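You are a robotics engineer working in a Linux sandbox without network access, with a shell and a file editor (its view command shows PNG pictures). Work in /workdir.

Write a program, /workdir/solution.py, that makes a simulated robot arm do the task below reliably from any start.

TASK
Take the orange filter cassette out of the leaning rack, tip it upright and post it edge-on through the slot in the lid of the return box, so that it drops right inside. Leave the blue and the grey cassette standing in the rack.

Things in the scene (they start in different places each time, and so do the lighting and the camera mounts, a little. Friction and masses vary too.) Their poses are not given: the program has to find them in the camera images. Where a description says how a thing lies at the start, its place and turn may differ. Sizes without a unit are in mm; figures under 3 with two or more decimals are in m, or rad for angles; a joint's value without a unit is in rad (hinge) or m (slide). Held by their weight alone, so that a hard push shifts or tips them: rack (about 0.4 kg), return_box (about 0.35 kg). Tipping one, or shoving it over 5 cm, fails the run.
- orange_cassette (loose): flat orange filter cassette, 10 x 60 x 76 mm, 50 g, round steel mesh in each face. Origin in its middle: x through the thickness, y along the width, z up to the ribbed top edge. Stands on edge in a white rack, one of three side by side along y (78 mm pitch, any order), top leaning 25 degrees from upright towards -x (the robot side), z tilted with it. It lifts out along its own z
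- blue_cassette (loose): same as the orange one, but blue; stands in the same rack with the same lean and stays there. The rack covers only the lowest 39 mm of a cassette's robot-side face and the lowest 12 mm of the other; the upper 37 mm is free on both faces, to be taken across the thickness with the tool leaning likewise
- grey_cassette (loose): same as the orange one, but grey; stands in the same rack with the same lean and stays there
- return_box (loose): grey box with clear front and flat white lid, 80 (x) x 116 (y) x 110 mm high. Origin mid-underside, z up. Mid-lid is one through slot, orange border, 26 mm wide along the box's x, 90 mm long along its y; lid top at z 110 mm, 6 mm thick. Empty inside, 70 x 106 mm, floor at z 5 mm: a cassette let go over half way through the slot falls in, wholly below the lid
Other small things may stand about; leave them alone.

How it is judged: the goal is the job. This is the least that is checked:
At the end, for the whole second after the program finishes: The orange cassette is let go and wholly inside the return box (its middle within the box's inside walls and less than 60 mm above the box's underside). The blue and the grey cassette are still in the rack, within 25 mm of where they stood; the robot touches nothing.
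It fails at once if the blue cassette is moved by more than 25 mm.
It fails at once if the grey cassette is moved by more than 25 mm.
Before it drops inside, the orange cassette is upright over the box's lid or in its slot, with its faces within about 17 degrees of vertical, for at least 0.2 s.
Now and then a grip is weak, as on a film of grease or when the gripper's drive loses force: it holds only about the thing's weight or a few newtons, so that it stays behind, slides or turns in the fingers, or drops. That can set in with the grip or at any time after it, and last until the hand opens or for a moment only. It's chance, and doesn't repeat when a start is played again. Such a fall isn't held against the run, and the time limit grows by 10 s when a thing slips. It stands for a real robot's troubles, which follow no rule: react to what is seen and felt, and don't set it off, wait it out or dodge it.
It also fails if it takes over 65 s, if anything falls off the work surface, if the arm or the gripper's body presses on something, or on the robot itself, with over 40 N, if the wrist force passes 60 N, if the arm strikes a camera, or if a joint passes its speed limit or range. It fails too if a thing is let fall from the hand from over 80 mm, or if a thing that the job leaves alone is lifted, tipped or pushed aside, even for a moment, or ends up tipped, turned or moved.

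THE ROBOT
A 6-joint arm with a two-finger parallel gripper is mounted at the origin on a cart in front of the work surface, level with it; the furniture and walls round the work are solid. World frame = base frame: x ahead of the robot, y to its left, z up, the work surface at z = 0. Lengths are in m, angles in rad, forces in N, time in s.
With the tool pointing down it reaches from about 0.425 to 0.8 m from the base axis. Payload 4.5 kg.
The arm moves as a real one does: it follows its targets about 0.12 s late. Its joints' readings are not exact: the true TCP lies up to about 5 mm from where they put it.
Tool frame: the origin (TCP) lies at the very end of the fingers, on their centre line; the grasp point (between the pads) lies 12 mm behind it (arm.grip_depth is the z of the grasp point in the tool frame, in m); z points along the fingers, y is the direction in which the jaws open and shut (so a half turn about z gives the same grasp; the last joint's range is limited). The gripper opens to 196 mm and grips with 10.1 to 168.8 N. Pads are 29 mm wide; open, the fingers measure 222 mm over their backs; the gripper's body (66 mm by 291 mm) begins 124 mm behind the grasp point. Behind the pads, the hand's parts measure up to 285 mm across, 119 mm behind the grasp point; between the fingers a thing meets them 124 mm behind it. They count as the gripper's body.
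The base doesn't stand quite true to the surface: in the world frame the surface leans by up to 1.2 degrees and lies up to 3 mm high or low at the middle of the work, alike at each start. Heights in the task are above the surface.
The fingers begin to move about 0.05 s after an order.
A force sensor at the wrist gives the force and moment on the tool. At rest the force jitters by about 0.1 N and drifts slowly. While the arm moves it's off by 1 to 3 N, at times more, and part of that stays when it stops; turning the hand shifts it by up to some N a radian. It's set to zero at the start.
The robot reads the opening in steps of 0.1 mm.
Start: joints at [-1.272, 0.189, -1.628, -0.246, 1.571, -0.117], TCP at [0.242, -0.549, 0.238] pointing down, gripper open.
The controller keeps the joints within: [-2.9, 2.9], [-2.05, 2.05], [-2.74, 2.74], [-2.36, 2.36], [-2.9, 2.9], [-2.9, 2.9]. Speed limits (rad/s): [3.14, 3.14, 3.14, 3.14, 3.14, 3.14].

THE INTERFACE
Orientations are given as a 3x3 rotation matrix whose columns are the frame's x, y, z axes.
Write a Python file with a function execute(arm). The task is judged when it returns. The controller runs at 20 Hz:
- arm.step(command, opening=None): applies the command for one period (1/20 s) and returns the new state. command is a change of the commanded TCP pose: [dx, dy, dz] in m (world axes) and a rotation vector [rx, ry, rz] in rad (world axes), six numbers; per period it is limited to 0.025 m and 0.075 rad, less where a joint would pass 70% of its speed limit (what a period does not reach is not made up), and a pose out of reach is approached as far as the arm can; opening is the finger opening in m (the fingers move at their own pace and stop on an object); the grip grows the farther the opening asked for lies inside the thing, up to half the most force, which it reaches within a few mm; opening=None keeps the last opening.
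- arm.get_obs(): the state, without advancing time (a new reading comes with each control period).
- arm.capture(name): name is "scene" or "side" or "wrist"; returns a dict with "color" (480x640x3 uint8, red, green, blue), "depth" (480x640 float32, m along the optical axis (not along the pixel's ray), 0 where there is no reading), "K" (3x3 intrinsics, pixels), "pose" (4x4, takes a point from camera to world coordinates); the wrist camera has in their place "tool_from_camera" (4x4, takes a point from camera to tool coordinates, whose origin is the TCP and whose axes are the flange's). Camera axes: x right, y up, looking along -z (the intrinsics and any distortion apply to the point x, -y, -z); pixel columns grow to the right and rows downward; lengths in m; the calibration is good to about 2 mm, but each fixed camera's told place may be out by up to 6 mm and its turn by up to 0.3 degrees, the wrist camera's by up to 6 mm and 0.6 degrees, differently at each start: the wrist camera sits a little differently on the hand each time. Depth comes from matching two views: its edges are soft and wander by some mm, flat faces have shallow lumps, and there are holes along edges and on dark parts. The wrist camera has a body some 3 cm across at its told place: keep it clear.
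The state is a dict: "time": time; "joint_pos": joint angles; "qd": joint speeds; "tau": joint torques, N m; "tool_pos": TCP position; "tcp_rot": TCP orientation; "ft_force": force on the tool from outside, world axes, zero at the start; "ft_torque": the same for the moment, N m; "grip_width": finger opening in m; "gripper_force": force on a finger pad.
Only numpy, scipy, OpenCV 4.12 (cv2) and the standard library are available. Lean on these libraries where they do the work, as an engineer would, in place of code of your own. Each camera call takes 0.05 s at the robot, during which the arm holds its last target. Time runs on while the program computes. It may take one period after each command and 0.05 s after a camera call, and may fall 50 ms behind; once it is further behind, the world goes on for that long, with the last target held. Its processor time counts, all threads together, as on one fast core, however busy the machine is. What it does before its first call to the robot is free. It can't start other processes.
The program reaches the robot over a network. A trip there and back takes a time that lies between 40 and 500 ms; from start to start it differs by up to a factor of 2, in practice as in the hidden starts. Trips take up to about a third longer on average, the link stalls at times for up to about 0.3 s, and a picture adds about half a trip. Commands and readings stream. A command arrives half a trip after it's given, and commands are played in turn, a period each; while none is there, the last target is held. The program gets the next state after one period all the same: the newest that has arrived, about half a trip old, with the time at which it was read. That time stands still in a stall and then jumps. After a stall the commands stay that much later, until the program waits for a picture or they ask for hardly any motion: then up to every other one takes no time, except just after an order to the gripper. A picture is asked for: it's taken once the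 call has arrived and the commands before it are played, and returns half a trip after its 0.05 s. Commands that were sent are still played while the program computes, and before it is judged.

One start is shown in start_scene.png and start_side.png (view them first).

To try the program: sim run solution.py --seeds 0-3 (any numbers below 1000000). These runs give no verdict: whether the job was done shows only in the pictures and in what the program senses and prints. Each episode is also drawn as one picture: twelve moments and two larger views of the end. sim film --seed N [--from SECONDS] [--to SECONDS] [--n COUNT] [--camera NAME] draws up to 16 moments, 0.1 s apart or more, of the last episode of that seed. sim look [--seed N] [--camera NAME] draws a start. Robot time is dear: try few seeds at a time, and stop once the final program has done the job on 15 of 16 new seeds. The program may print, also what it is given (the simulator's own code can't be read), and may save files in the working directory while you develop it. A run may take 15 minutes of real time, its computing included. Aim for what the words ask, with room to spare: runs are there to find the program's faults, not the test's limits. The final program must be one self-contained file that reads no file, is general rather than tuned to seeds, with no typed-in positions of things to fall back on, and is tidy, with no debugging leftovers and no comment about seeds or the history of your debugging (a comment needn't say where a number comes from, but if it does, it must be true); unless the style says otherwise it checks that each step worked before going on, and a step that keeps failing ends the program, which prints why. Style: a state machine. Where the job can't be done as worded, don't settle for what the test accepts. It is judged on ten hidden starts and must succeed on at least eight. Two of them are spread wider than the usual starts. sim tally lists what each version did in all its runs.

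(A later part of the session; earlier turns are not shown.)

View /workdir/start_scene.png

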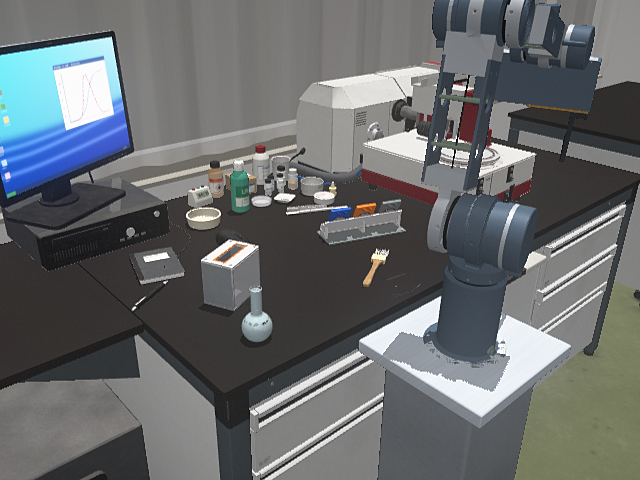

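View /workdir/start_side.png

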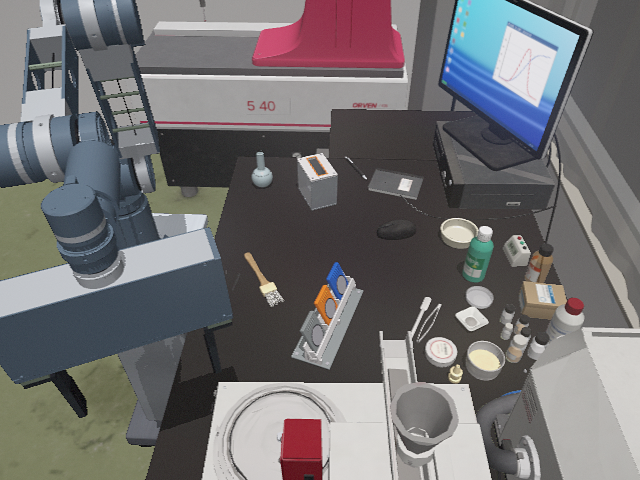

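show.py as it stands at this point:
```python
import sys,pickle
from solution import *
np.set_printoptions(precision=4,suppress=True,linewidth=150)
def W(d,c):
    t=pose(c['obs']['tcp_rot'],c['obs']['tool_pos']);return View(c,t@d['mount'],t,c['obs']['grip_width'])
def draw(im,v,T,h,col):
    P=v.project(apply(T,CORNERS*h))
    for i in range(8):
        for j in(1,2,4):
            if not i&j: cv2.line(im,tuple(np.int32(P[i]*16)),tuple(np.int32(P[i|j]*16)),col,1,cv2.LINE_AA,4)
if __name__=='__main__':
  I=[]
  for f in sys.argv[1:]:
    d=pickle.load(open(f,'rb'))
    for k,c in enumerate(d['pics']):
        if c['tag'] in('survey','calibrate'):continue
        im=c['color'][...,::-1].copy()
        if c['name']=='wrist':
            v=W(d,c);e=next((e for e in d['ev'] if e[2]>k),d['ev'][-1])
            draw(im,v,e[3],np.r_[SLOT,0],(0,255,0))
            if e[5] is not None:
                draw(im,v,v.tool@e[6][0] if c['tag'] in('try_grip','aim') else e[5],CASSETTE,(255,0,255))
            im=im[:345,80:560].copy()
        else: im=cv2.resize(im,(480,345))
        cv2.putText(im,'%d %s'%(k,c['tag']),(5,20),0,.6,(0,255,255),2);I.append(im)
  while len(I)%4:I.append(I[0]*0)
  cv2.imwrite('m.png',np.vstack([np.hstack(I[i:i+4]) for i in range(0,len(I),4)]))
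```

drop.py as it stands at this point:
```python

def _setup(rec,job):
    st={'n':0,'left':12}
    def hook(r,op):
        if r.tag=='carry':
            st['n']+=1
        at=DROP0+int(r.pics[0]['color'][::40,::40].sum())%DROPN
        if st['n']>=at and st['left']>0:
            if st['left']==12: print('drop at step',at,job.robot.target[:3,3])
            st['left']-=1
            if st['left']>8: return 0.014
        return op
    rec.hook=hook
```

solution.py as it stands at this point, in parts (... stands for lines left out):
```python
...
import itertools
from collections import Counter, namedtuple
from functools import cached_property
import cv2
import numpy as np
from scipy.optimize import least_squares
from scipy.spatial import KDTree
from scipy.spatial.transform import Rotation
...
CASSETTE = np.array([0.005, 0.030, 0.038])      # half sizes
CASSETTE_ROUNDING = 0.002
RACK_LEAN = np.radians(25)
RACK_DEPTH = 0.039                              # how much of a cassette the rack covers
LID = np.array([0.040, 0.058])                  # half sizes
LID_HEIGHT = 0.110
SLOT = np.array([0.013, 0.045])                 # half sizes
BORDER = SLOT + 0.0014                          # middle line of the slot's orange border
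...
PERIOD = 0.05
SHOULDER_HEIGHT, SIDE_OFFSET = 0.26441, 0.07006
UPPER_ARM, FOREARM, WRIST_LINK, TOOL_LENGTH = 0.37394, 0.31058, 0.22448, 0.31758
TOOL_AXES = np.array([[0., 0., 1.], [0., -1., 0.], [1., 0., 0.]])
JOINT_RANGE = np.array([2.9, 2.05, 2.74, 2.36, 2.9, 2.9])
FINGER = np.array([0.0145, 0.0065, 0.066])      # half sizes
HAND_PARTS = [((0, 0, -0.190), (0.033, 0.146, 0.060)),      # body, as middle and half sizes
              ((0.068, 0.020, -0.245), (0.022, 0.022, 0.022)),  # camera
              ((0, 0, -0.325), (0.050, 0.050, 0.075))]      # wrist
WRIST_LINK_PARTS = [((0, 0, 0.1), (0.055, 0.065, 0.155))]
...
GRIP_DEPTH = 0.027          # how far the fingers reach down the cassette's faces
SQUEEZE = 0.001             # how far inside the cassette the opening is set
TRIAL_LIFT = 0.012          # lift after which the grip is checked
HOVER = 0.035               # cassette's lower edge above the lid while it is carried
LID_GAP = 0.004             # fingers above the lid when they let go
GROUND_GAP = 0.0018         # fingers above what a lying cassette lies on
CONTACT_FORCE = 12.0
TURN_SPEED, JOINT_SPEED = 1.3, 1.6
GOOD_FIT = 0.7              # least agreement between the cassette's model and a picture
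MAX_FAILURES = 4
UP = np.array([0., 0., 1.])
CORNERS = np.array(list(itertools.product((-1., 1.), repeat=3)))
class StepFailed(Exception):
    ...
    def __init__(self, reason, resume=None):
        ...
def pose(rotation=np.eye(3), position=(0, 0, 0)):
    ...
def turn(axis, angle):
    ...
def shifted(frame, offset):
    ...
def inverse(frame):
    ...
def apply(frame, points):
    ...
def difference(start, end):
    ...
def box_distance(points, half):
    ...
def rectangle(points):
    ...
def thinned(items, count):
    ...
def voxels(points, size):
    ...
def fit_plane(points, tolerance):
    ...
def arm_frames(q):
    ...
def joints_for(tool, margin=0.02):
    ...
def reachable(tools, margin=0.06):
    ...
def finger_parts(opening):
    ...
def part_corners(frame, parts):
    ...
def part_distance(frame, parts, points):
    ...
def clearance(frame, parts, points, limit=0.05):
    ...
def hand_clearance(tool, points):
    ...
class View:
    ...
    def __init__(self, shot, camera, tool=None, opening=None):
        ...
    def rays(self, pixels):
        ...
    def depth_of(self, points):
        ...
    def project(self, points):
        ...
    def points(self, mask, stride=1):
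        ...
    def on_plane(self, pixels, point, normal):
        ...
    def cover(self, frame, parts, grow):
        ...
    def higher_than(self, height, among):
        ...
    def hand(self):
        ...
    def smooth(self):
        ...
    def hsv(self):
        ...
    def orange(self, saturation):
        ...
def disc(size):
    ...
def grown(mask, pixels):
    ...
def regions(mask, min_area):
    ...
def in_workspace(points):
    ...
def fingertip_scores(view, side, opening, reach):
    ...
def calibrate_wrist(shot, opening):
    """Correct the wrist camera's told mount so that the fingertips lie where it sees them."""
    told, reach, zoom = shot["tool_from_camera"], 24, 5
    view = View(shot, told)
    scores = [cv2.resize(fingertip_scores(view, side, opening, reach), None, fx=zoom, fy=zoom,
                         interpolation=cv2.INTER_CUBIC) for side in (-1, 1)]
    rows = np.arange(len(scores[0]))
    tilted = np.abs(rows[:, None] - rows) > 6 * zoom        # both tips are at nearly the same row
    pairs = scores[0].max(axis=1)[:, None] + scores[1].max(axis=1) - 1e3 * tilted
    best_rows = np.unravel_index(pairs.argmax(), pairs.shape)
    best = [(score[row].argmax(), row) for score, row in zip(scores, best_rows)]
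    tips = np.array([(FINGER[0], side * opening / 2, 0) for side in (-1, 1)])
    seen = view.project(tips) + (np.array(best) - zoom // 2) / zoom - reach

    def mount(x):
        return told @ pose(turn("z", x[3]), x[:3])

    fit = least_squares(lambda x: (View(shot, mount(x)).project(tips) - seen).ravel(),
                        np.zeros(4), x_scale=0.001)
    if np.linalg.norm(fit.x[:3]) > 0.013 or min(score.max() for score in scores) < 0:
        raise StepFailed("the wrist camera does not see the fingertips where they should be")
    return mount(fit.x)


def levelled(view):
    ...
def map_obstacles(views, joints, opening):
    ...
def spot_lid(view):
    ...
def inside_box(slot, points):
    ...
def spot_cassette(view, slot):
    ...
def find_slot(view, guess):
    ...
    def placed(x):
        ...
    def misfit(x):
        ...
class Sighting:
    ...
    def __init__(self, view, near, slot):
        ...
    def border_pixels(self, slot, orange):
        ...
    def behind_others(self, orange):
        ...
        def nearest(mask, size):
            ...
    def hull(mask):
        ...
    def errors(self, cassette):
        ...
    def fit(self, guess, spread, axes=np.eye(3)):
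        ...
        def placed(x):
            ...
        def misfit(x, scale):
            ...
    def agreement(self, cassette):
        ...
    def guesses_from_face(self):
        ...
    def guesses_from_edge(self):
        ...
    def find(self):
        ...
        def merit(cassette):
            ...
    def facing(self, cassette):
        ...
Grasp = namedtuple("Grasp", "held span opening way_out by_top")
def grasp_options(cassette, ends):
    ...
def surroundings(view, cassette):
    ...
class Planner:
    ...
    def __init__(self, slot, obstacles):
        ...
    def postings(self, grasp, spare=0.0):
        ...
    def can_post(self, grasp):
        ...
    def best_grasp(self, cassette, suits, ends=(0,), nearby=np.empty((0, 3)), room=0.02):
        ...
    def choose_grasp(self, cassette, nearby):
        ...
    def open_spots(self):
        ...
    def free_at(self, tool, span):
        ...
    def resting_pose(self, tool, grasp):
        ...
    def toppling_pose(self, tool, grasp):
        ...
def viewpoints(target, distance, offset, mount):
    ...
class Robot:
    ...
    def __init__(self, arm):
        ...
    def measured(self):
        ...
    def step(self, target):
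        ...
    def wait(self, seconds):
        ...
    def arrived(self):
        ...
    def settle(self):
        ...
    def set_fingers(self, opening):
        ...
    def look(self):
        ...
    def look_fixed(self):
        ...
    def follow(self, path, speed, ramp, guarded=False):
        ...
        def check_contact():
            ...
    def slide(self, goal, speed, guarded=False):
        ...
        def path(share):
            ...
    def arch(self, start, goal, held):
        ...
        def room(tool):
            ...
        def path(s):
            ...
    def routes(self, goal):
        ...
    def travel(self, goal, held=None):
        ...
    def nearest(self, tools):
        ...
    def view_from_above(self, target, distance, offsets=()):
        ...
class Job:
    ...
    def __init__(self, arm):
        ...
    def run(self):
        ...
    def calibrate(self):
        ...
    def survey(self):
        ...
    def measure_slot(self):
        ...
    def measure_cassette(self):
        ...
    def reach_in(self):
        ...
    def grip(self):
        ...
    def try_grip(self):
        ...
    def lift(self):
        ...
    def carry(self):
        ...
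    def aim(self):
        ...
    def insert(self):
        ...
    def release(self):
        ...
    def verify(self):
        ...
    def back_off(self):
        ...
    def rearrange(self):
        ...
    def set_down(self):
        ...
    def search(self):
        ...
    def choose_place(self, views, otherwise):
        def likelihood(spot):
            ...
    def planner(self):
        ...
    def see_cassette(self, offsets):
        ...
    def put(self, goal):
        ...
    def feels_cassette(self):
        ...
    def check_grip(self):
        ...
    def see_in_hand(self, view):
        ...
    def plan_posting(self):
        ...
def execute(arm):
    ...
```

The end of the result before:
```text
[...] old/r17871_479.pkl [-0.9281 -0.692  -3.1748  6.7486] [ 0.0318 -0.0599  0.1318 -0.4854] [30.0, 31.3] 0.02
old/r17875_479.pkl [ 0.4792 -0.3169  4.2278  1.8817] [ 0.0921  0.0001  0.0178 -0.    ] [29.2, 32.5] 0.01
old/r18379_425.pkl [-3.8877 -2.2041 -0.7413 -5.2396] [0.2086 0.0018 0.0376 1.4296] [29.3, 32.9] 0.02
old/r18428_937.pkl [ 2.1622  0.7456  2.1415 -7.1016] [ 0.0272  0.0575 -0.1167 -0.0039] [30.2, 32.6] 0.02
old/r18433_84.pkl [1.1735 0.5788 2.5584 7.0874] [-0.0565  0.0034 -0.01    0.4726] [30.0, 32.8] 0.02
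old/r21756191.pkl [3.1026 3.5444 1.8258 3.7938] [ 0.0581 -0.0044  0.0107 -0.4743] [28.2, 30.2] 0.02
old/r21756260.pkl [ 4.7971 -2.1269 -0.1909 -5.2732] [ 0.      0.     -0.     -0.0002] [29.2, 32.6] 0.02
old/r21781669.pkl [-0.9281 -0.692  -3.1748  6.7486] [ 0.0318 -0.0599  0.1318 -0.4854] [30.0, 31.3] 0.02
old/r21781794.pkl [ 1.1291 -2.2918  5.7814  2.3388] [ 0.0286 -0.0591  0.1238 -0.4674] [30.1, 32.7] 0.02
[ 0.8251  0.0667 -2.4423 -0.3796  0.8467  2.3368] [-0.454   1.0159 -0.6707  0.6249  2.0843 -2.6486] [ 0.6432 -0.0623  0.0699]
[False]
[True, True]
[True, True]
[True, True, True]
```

```bash
cd /workdir; sed -i 's/for score in scores) < 0:/for score in scores) < 12:/' solution.py; mv data/r*.pkl old/
cat > weak.py <<'E'

def _setup(rec,job):
    st={'on':False,'done':False}
    def hook(r,op):
        if r.tag=='try_grip' and not st['done']: st['on']=True
        if st['on'] and op>0.02: st['on']=False; st['done']=True
        return 0.0103 if st['on'] else op
    rec.hook=hook
E
cat solution.py devtail.py weak.py > dev.py; sim run dev.py --seeds 11; (cat solution.py devtail.py; sed "s/r.tag=='carry'/r.tag in('lift','carry')/" drop.py; echo "DROP0,DROPN=12,28") > dev.py; sim run dev.py --seeds 12-14
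```

```text
seed 11: ran (39.33 s, 0.42 s of it while the program computed)
  peaks (forces smoothed over 0.04 s; joint_speed as a share of its limit): {'wrist_N': 3.1, 'joint_speed': 0.3}
  printed:
    14.8 s, try_grip: the cassette slips in the fingers
    Done after 37.8 s: the orange cassette is in the box.
    calibrate@0.0 survey@0.0 measure_slot@0.0 measure_cassette@5.2 reach_in@9.8 grip@12.5 try_grip@13.3 back_off@14.8 measure_cassette@16.1 reach_in@20.1 grip@22.8 try_grip@23.6 lift@25.1 carry@26.6 aim@30.3 insert@31.5 release@34.3 verify@35.7
    /workdir/data/r18959_50.pkl roll 15 cas [ 0.5122 -0.355   0.0534] slot [0.4484 0.2983 0.1115] mount [ 5.3275 -3.4394 -1.5965]
seed 11 drawn, picture: /workdir/pics/film_20_11.png
1 run
seed 12: ran (64.7 s, 0.87 s of it while the program computed)
  peaks (forces smoothed over 0.04 s; joint_speed as a share of its limit): {'wrist_N': 31.43, 'joint_speed': 0.51}
  printed:
    drop at step 19 [ 0.4713 -0.1458  0.1118]
    18.3 s, aim: the cassette's pose in the fingers is unclear
    33.8 s, try_grip: the cassette has left the fingers
    42.8 s, try_grip: the cassette slips in the fingers
    Done after 63.2 s: the orange cassette is in the box.
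    calibrate@0.0 survey@0.0 measure_slot@0.0 measure_cassette@4.8 reach_in@8.7 grip@11.2 try_grip@12.0 lift@13.3 carry@15.0 aim@17.6 back_off@18.3 set_down@18.3 search@23.3 measure_cassette@25.2 reach_in@29.4 grip@31.7 try_grip@32.5 back_off@33.8 measure_cassette@34.9 reach_in@38.4 grip@40.7 try_grip@41.4 back_off@42.8 measure_cassette@43.9 reach_in@47.4 grip@49.7 try_grip@50.4 lift@51.8 carry@53.2 aim@56.1 insert@57.3 release@59.9 verify@61.2
    /workdir/data/r19035_530.pkl roll 45 cas [ 0.5222 -0.0032  0.0016] slot [0.4096 0.2754 0.1083] mount [-1.205   0.2452  5.8048]
seed 13: ran (39.62 s, 0.33 s of it while the program computed)
  peaks (forces smoothed over 0.04 s; joint_speed as a share of its limit): {'wrist_N': 3.07, 'joint_speed': 0.5}
  printed:
    drop at step 28 [ 0.5143 -0.1724  0.1598]
    16.3 s, aim: the cassette has left the fingers
    Done after 38.2 s: the orange cassette is in the box.
    calibrate@0.0 survey@0.0 measure_slot@0.0 measure_cassette@4.1 reach_in@7.7 grip@10.0 try_grip@10.6 lift@11.8 carry@13.4 aim@15.7 back_off@16.3 search@16.3 measure_cassette@17.8 reach_in@23.6 grip@25.7 try_grip@26.3 lift@27.6 carry@28.9 aim@31.7 insert@32.7 release@35.2 verify@36.4
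    /workdir/data/r19005_205.pkl roll 29 cas [ 0.3757 -0.1742  0.0072] slot [0.5563 0.1843 0.1072] mount [ 0.1476 -4.3521  3.6872]
seed 14: ran (24.48 s, 0.22 s of it while the program computed)
  peaks (forces smoothed over 0.04 s; joint_speed as a share of its limit): {'wrist_N': 3.09, 'joint_speed': 0.35}
  printed:
    drop at step 14 [ 0.4829 -0.1424  0.1058]
    Done after 23.1 s: the orange cassette is in the box.
    calibrate@0.0 survey@0.0 measure_slot@0.0 measure_cassette@4.5 reach_in@8.0 grip@10.5 try_grip@11.2 lift@12.5 carry@14.1 aim@16.4 insert@17.5 release@20.3 verify@21.5
    /workdir/data/r18989_159.pkl roll 15 cas [ 0.5055 -0.1363  0.0514] slot [0.478  0.2098 0.1068] mount [ 2.6168 -1.56    2.2225]
seed 12 drawn, picture: /workdir/pics/film_23_12.png
seed 13 drawn, picture: /workdir/pics/film_23_13.png
seed 14 drawn, picture: /workdir/pics/film_23_14.png
3 run
```

```bash
cd /workdir; python3 show.py data/r19035_530.pkl; python3 -c "
from show import *
d=pickle.load(open('data/r19035_530.pkl','rb'))
for t,c,op,o in d['log']:
    if (np.linalg.norm(o['ft_force'])>4) or (t in('grip','try_grip') and o['time']>30 and o['grip_width']<.064):print(t,'%.2f %.4f %.4f %.1f'%(o['time'],op,o['grip_width'],o['gripper_force']),o['ft_force'].round(1),o['tool_pos'])
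for e in d['ev']:
    if e[6] and e[0] in('reach_in','grip'):print(e[0],e[5][:3,3],e[5][2,:3])
"
```

View /workdir/m.png

```text
measure_slot 4.08 0.0400 0.0400 0.0 [-1.5  4.4  0. ] [0.3776 0.2056 0.236 ]
grip 31.76 0.0590 0.0840 1.8 [-1.6  0.9  3.7] [0.5324 0.0114 0.0089]
grip 31.81 0.0590 0.0840 2.0 [-1.9  0.8  4.2] [0.5325 0.0114 0.0089]
grip 31.86 0.0590 0.0840 2.1 [-2.1  0.8  4.4] [0.5325 0.0114 0.0089]
grip 31.91 0.0590 0.0840 2.2 [-2.2  0.9  4.7] [0.5325 0.0114 0.0089]
grip 31.96 0.0590 0.0840 2.3 [-2.4  0.9  4.9] [0.5325 0.0114 0.0089]
grip 32.01 0.0590 0.0840 2.5 [-2.4  0.8  5.2] [0.5325 0.0114 0.0089]
grip 32.06 0.0590 0.0837 2.5 [-1.6  0.2  4.9] [0.5325 0.0114 0.0089]
grip 32.21 0.0590 0.0624 0.8 [ 1.2 -0.9  1.8] [0.5329 0.0111 0.0089]
grip 32.26 0.0590 0.0602 0.9 [ 1.1 -0.7  2. ] [0.5329 0.0111 0.0088]
grip 32.31 0.0590 0.0597 19.0 [ 1.2 -0.9  2.7] [0.5329 0.0111 0.0088]
grip 32.36 0.0590 0.0596 22.2 [ 1.4 -1.4  2.8] [0.5329 0.0111 0.0088]
grip 32.41 0.0590 0.0596 22.7 [ 1.3 -1.5  3.3] [0.5329 0.0111 0.0088]
grip 32.46 0.0590 0.0596 24.1 [-0.1 -0.2  4.4] [0.5328 0.0113 0.0088]
try_grip 32.51 0.0590 0.0599 8.5 [-0.6  0.1  4.6] [0.5328 0.0115 0.0087]
try_grip 32.56 0.0590 0.0600 3.9 [-0.4  0.4  5.1] [0.5327 0.0115 0.0087]
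try_grip 32.61 0.0590 0.0600 3.2 [-0.3  0.3  5.2] [0.5327 0.0115 0.0087]
try_grip 32.66 0.0590 0.0600 2.9 [-0.3  0.3  5.2] [0.5327 0.0115 0.0087]
try_grip 32.71 0.0590 0.0601 2.8 [-0.3  0.3  5.2] [0.5327 0.0115 0.0087]
try_grip 32.76 0.0590 0.0601 2.8 [-0.3  0.3  5.2] [0.5327 0.0115 0.0087]
try_grip 32.81 0.0590 0.0601 2.8 [-0.3  0.3  5.2] [0.5327 0.0115 0.0087]
try_grip 32.86 0.0590 0.0601 2.8 [-0.3  0.3  5.2] [0.5327 0.0115 0.0087]
try_grip 32.91 0.0590 0.0601 2.8 [-0.4  0.3  5.2] [0.5327 0.0115 0.0087]
try_grip 32.96 0.0590 0.0601 2.6 [0.4 0.5 5.3] [0.5327 0.0115 0.0087]
try_grip 33.01 0.0590 0.0601 1.8 [0.2 0.2 3.3] [0.5323 0.0115 0.0088]
try_grip 33.06 0.0590 0.0601 0.2 [-0.5  0.1 -0.6] [0.5315 0.0116 0.0093]
try_grip 33.11 0.0590 0.0601 0.3 [-0.3  0.1 -0.6] [0.5311 0.0117 0.0104]
try_grip 33.16 0.0590 0.0600 0.5 [ 0.   0.3 -0.4] [0.5312 0.0117 0.0122]
try_grip 33.21 0.0590 0.0599 1.0 [-0.3  0.2  0.1] [0.5315 0.0118 0.0141]
try_grip 33.26 0.0590 0.0594 0.6 [-0.2  0.3  0.4] [0.5317 0.0118 0.016 ]
try_grip 33.31 0.0590 0.0591 0.0 [-0.2  0.5  0.4] [0.532  0.0119 0.0176]
grip 40.79 0.0590 0.0840 1.8 [-1.4  0.8  3.9] [0.5316 0.0121 0.0089]
grip 40.84 0.0590 0.0840 1.9 [-1.5  0.8  4.1] [0.5316 0.0121 0.0089]
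grip 40.89 0.0590 0.0840 2.0 [-1.6  0.7  4.3] [0.5316 0.0121 0.0089]
grip 40.94 0.0590 0.0840 2.1 [-1.6  0.9  4.6] [0.5316 0.0121 0.0089]
grip 40.99 0.0590 0.0840 2.3 [-1.7  0.9  4.7] [0.5316 0.0121 0.0089]
grip 41.04 0.0590 0.0837 2.4 [-2.7  1.9  5.3] [0.5316 0.0121 0.0088]
grip 41.09 0.0590 0.0780 4.2 [-7.4  5.2  8.6] [0.5312 0.0125 0.0086]
grip 41.14 0.0590 0.0687 7.7 [-12.9   9.5  15.8] [0.5305 0.0133 0.0082]
grip 41.19 0.0590 0.0626 13.3 [-16.   12.2  26.2] [0.5295 0.0142 0.0079]
grip 41.24 0.0590 0.0605 12.9 [-15.3  10.2  25.9] [0.5295 0.0143 0.0079]
grip 41.29 0.0590 0.0599 24.3 [-14.8  10.4  25.5] [0.5295 0.0143 0.0079]
grip 41.34 0.0590 0.0598 28.5 [-15.8  10.4  25.7] [0.5295 0.0143 0.0079]
grip 41.39 0.0590 0.0597 29.4 [-14.8  10.1  24.8] [0.5295 0.0143 0.0079]
grip 41.44 0.0590 0.0597 29.4 [-14.9  10.1  24.9] [0.5295 0.0143 0.0079]
try_grip 41.49 0.0590 0.0597 29.5 [-15.   10.   24.8] [0.5295 0.0143 0.0079]
try_grip 41.54 0.0590 0.0597 29.5 [-14.9  10.2  24.8] [0.5295 0.0143 0.0079]
try_grip 41.59 0.0590 0.0597 29.5 [-14.8  10.1  24.8] [0.5295 0.0143 0.0079]
try_grip 41.64 0.0590 0.0597 26.7 [ 0.6  3.9 10.9] [0.5301 0.0138 0.0082]
try_grip 41.69 0.0590 0.0598 12.6 [ 0.6 -0.4  3.7] [0.5315 0.0126 0.0088]
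try_grip 41.74 0.0590 0.0599 7.1 [-0.   0.2  3.6] [0.5316 0.0125 0.0088]
try_grip 41.79 0.0590 0.0599 6.3 [-0.1  0.5  3.9] [0.5316 0.0125 0.0087]
try_grip 41.84 0.0590 0.0599 6.1 [-0.1  0.5  4.1] [0.5316 0.0124 0.0087]
try_grip 41.89 0.0590 0.0599 6.0 [-0.   0.4  4. ] [0.5316 0.0123 0.0087]
try_grip 41.94 0.0590 0.0599 5.8 [0.1 0.4 3.5] [0.5315 0.0122 0.0088]
try_grip 41.99 0.0590 0.0599 5.1 [0.1 0.1 0.5] [0.5313 0.0121 0.009 ]
try_grip 42.04 0.0590 0.0599 5.8 [-0.6  0.3 -1.3] [0.5308 0.012  0.0096]
try_grip 42.09 0.0590 0.0599 6.0 [-0.1  0.4 -1.2] [0.5307 0.0119 0.0109]
try_grip 42.14 0.0590 0.0599 6.0 [-0.1  0.6 -0.8] [0.5309 0.0119 0.0127]
try_grip 42.19 0.0590 0.0599 6.0 [-0.6  0.3 -0.1] [0.5311 0.012  0.0146]
try_grip 42.24 0.0590 0.0599 6.0 [-0.4  0.1  0. ] [0.5313 0.012  0.0164]
try_grip 42.29 0.0590 0.0599 6.0 [-0.1  0.2  0.4] [0.5315 0.012  0.018 ]
grip 49.79 0.0590 0.0840 1.9 [-1.3  0.3  4.1] [0.5315 0.0119 0.0089]
grip 49.84 0.0590 0.0840 2.0 [-1.4  0.4  4.2] [0.5316 0.0119 0.0089]
grip 49.89 0.0590 0.0840 2.1 [-1.5  0.3  4.4] [0.5316 0.012  0.0089]
grip 49.94 0.0590 0.0840 2.2 [-1.6  0.3  4.9] [0.5316 0.012  0.0089]
grip 49.99 0.0590 0.0840 2.4 [-1.7  0.3  5. ] [0.5316 0.0119 0.0089]
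grip 50.04 0.0590 0.0837 2.5 [-2.7  1.1  5.7] [0.5315 0.012  0.0088]
grip 50.09 0.0590 0.0780 7.1 [-13.    7.2  14.8] [0.5307 0.0128 0.0083]
grip 50.14 0.0590 0.0689 15.3 [-15.2  10.7  30.4] [0.5293 0.014  0.0079]
grip 50.19 0.0590 0.0627 13.1 [-12.2   9.6  26.2] [0.5294 0.014  0.008 ]
grip 50.24 0.0590 0.0605 12.9 [-13.4  10.2  25.6] [0.5294 0.014  0.008 ]
grip 50.29 0.0590 0.0598 24.0 [-12.4   9.   25.5] [0.5294 0.014  0.008 ]
grip 50.34 0.0590 0.0598 28.5 [-12.4   8.6  25.3] [0.5295 0.014  0.008 ]
grip 50.39 0.0590 0.0597 29.3 [-12.9   9.2  25.4] [0.5294 0.014  0.008 ]
grip 50.44 0.0590 0.0597 29.4 [-12.8   9.2  25.3] [0.5294 0.014  0.008 ]
try_grip 50.49 0.0590 0.0597 29.4 [-12.8   9.2  25.3] [0.5294 0.014  0.008 ]
try_grip 50.54 0.0590 0.0597 29.4 [-12.8   9.2  25.4] [0.5294 0.014  0.008 ]
try_grip 50.59 0.0590 0.0597 29.4 [-12.7   9.2  25.3] [0.5294 0.014  0.008 ]
try_grip 50.64 0.0590 0.0597 29.4 [-13.    9.1  25.3] [0.5294 0.014  0.008 ]
try_grip 50.69 0.0590 0.0597 29.4 [-12.8   9.2  25.3] [0.5294 0.014  0.008 ]
try_grip 50.74 0.0590 0.0597 29.4 [-12.9   9.2  25.3] [0.5294 0.014  0.008 ]
try_grip 50.79 0.0590 0.0597 29.4 [-12.9   9.2  25.3] [0.5294 0.014  0.008 ]
try_grip 50.84 0.0590 0.0597 29.4 [-12.8   9.2  25.4] [0.5294 0.014  0.008 ]
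try_grip 50.89 0.0590 0.0597 29.4 [-12.8   9.2  25.4] [0.5294 0.014  0.008 ]
try_grip 50.94 0.0590 0.0597 27.8 [-11.3   9.1  20.5] [0.5294 0.014  0.008 ]
try_grip 50.99 0.0590 0.0597 25.3 [-7.1  7.   8.9] [0.5294 0.014  0.0083]
try_grip 51.04 0.0590 0.0596 23.6 [-0.2  0.7 -1.2] [0.5296 0.0137 0.0089]
try_grip 51.09 0.0590 0.0596 24.5 [-0.1 -0.2 -0.9] [0.5302 0.0131 0.0103]
try_grip 51.14 0.0590 0.0596 24.7 [ 0.3  0.1 -0.6] [0.5304 0.0128 0.012 ]
try_grip 51.19 0.0590 0.0596 24.7 [-0.5  0.5 -0.3] [0.5306 0.0127 0.0139]
try_grip 51.24 0.0590 0.0596 24.7 [-0.5  0.3 -0.4] [0.5309 0.0125 0.0159]
try_grip 51.29 0.0590 0.0596 24.7 [-0.2 -0.1  0.4] [0.5311 0.0124 0.0175]
reach_in [ 0.4943 -0.1506  0.0533] [0.4065 0.0134 0.9136]
grip [ 0.4958 -0.1512  0.0528] [0.4217 0.0124 0.9067]
reach_in [ 0.5223 -0.0033  0.0015] [ 0.9997 -0.0249 -0.0037]
grip [ 0.5198 -0.0036  0.0018] [ 0.9998 -0.0205 -0.0026]
reach_in [ 0.522  -0.0032  0.0014] [1.     0.0074 0.0032]
grip [ 0.5194 -0.0034  0.0017] [1.     0.007  0.0036]
reach_in [ 0.5222 -0.0032  0.0016] [ 1.      0.0077 -0.0017]
grip [ 0.5194 -0.0036  0.0018] [ 1.      0.0063 -0.0003]
```

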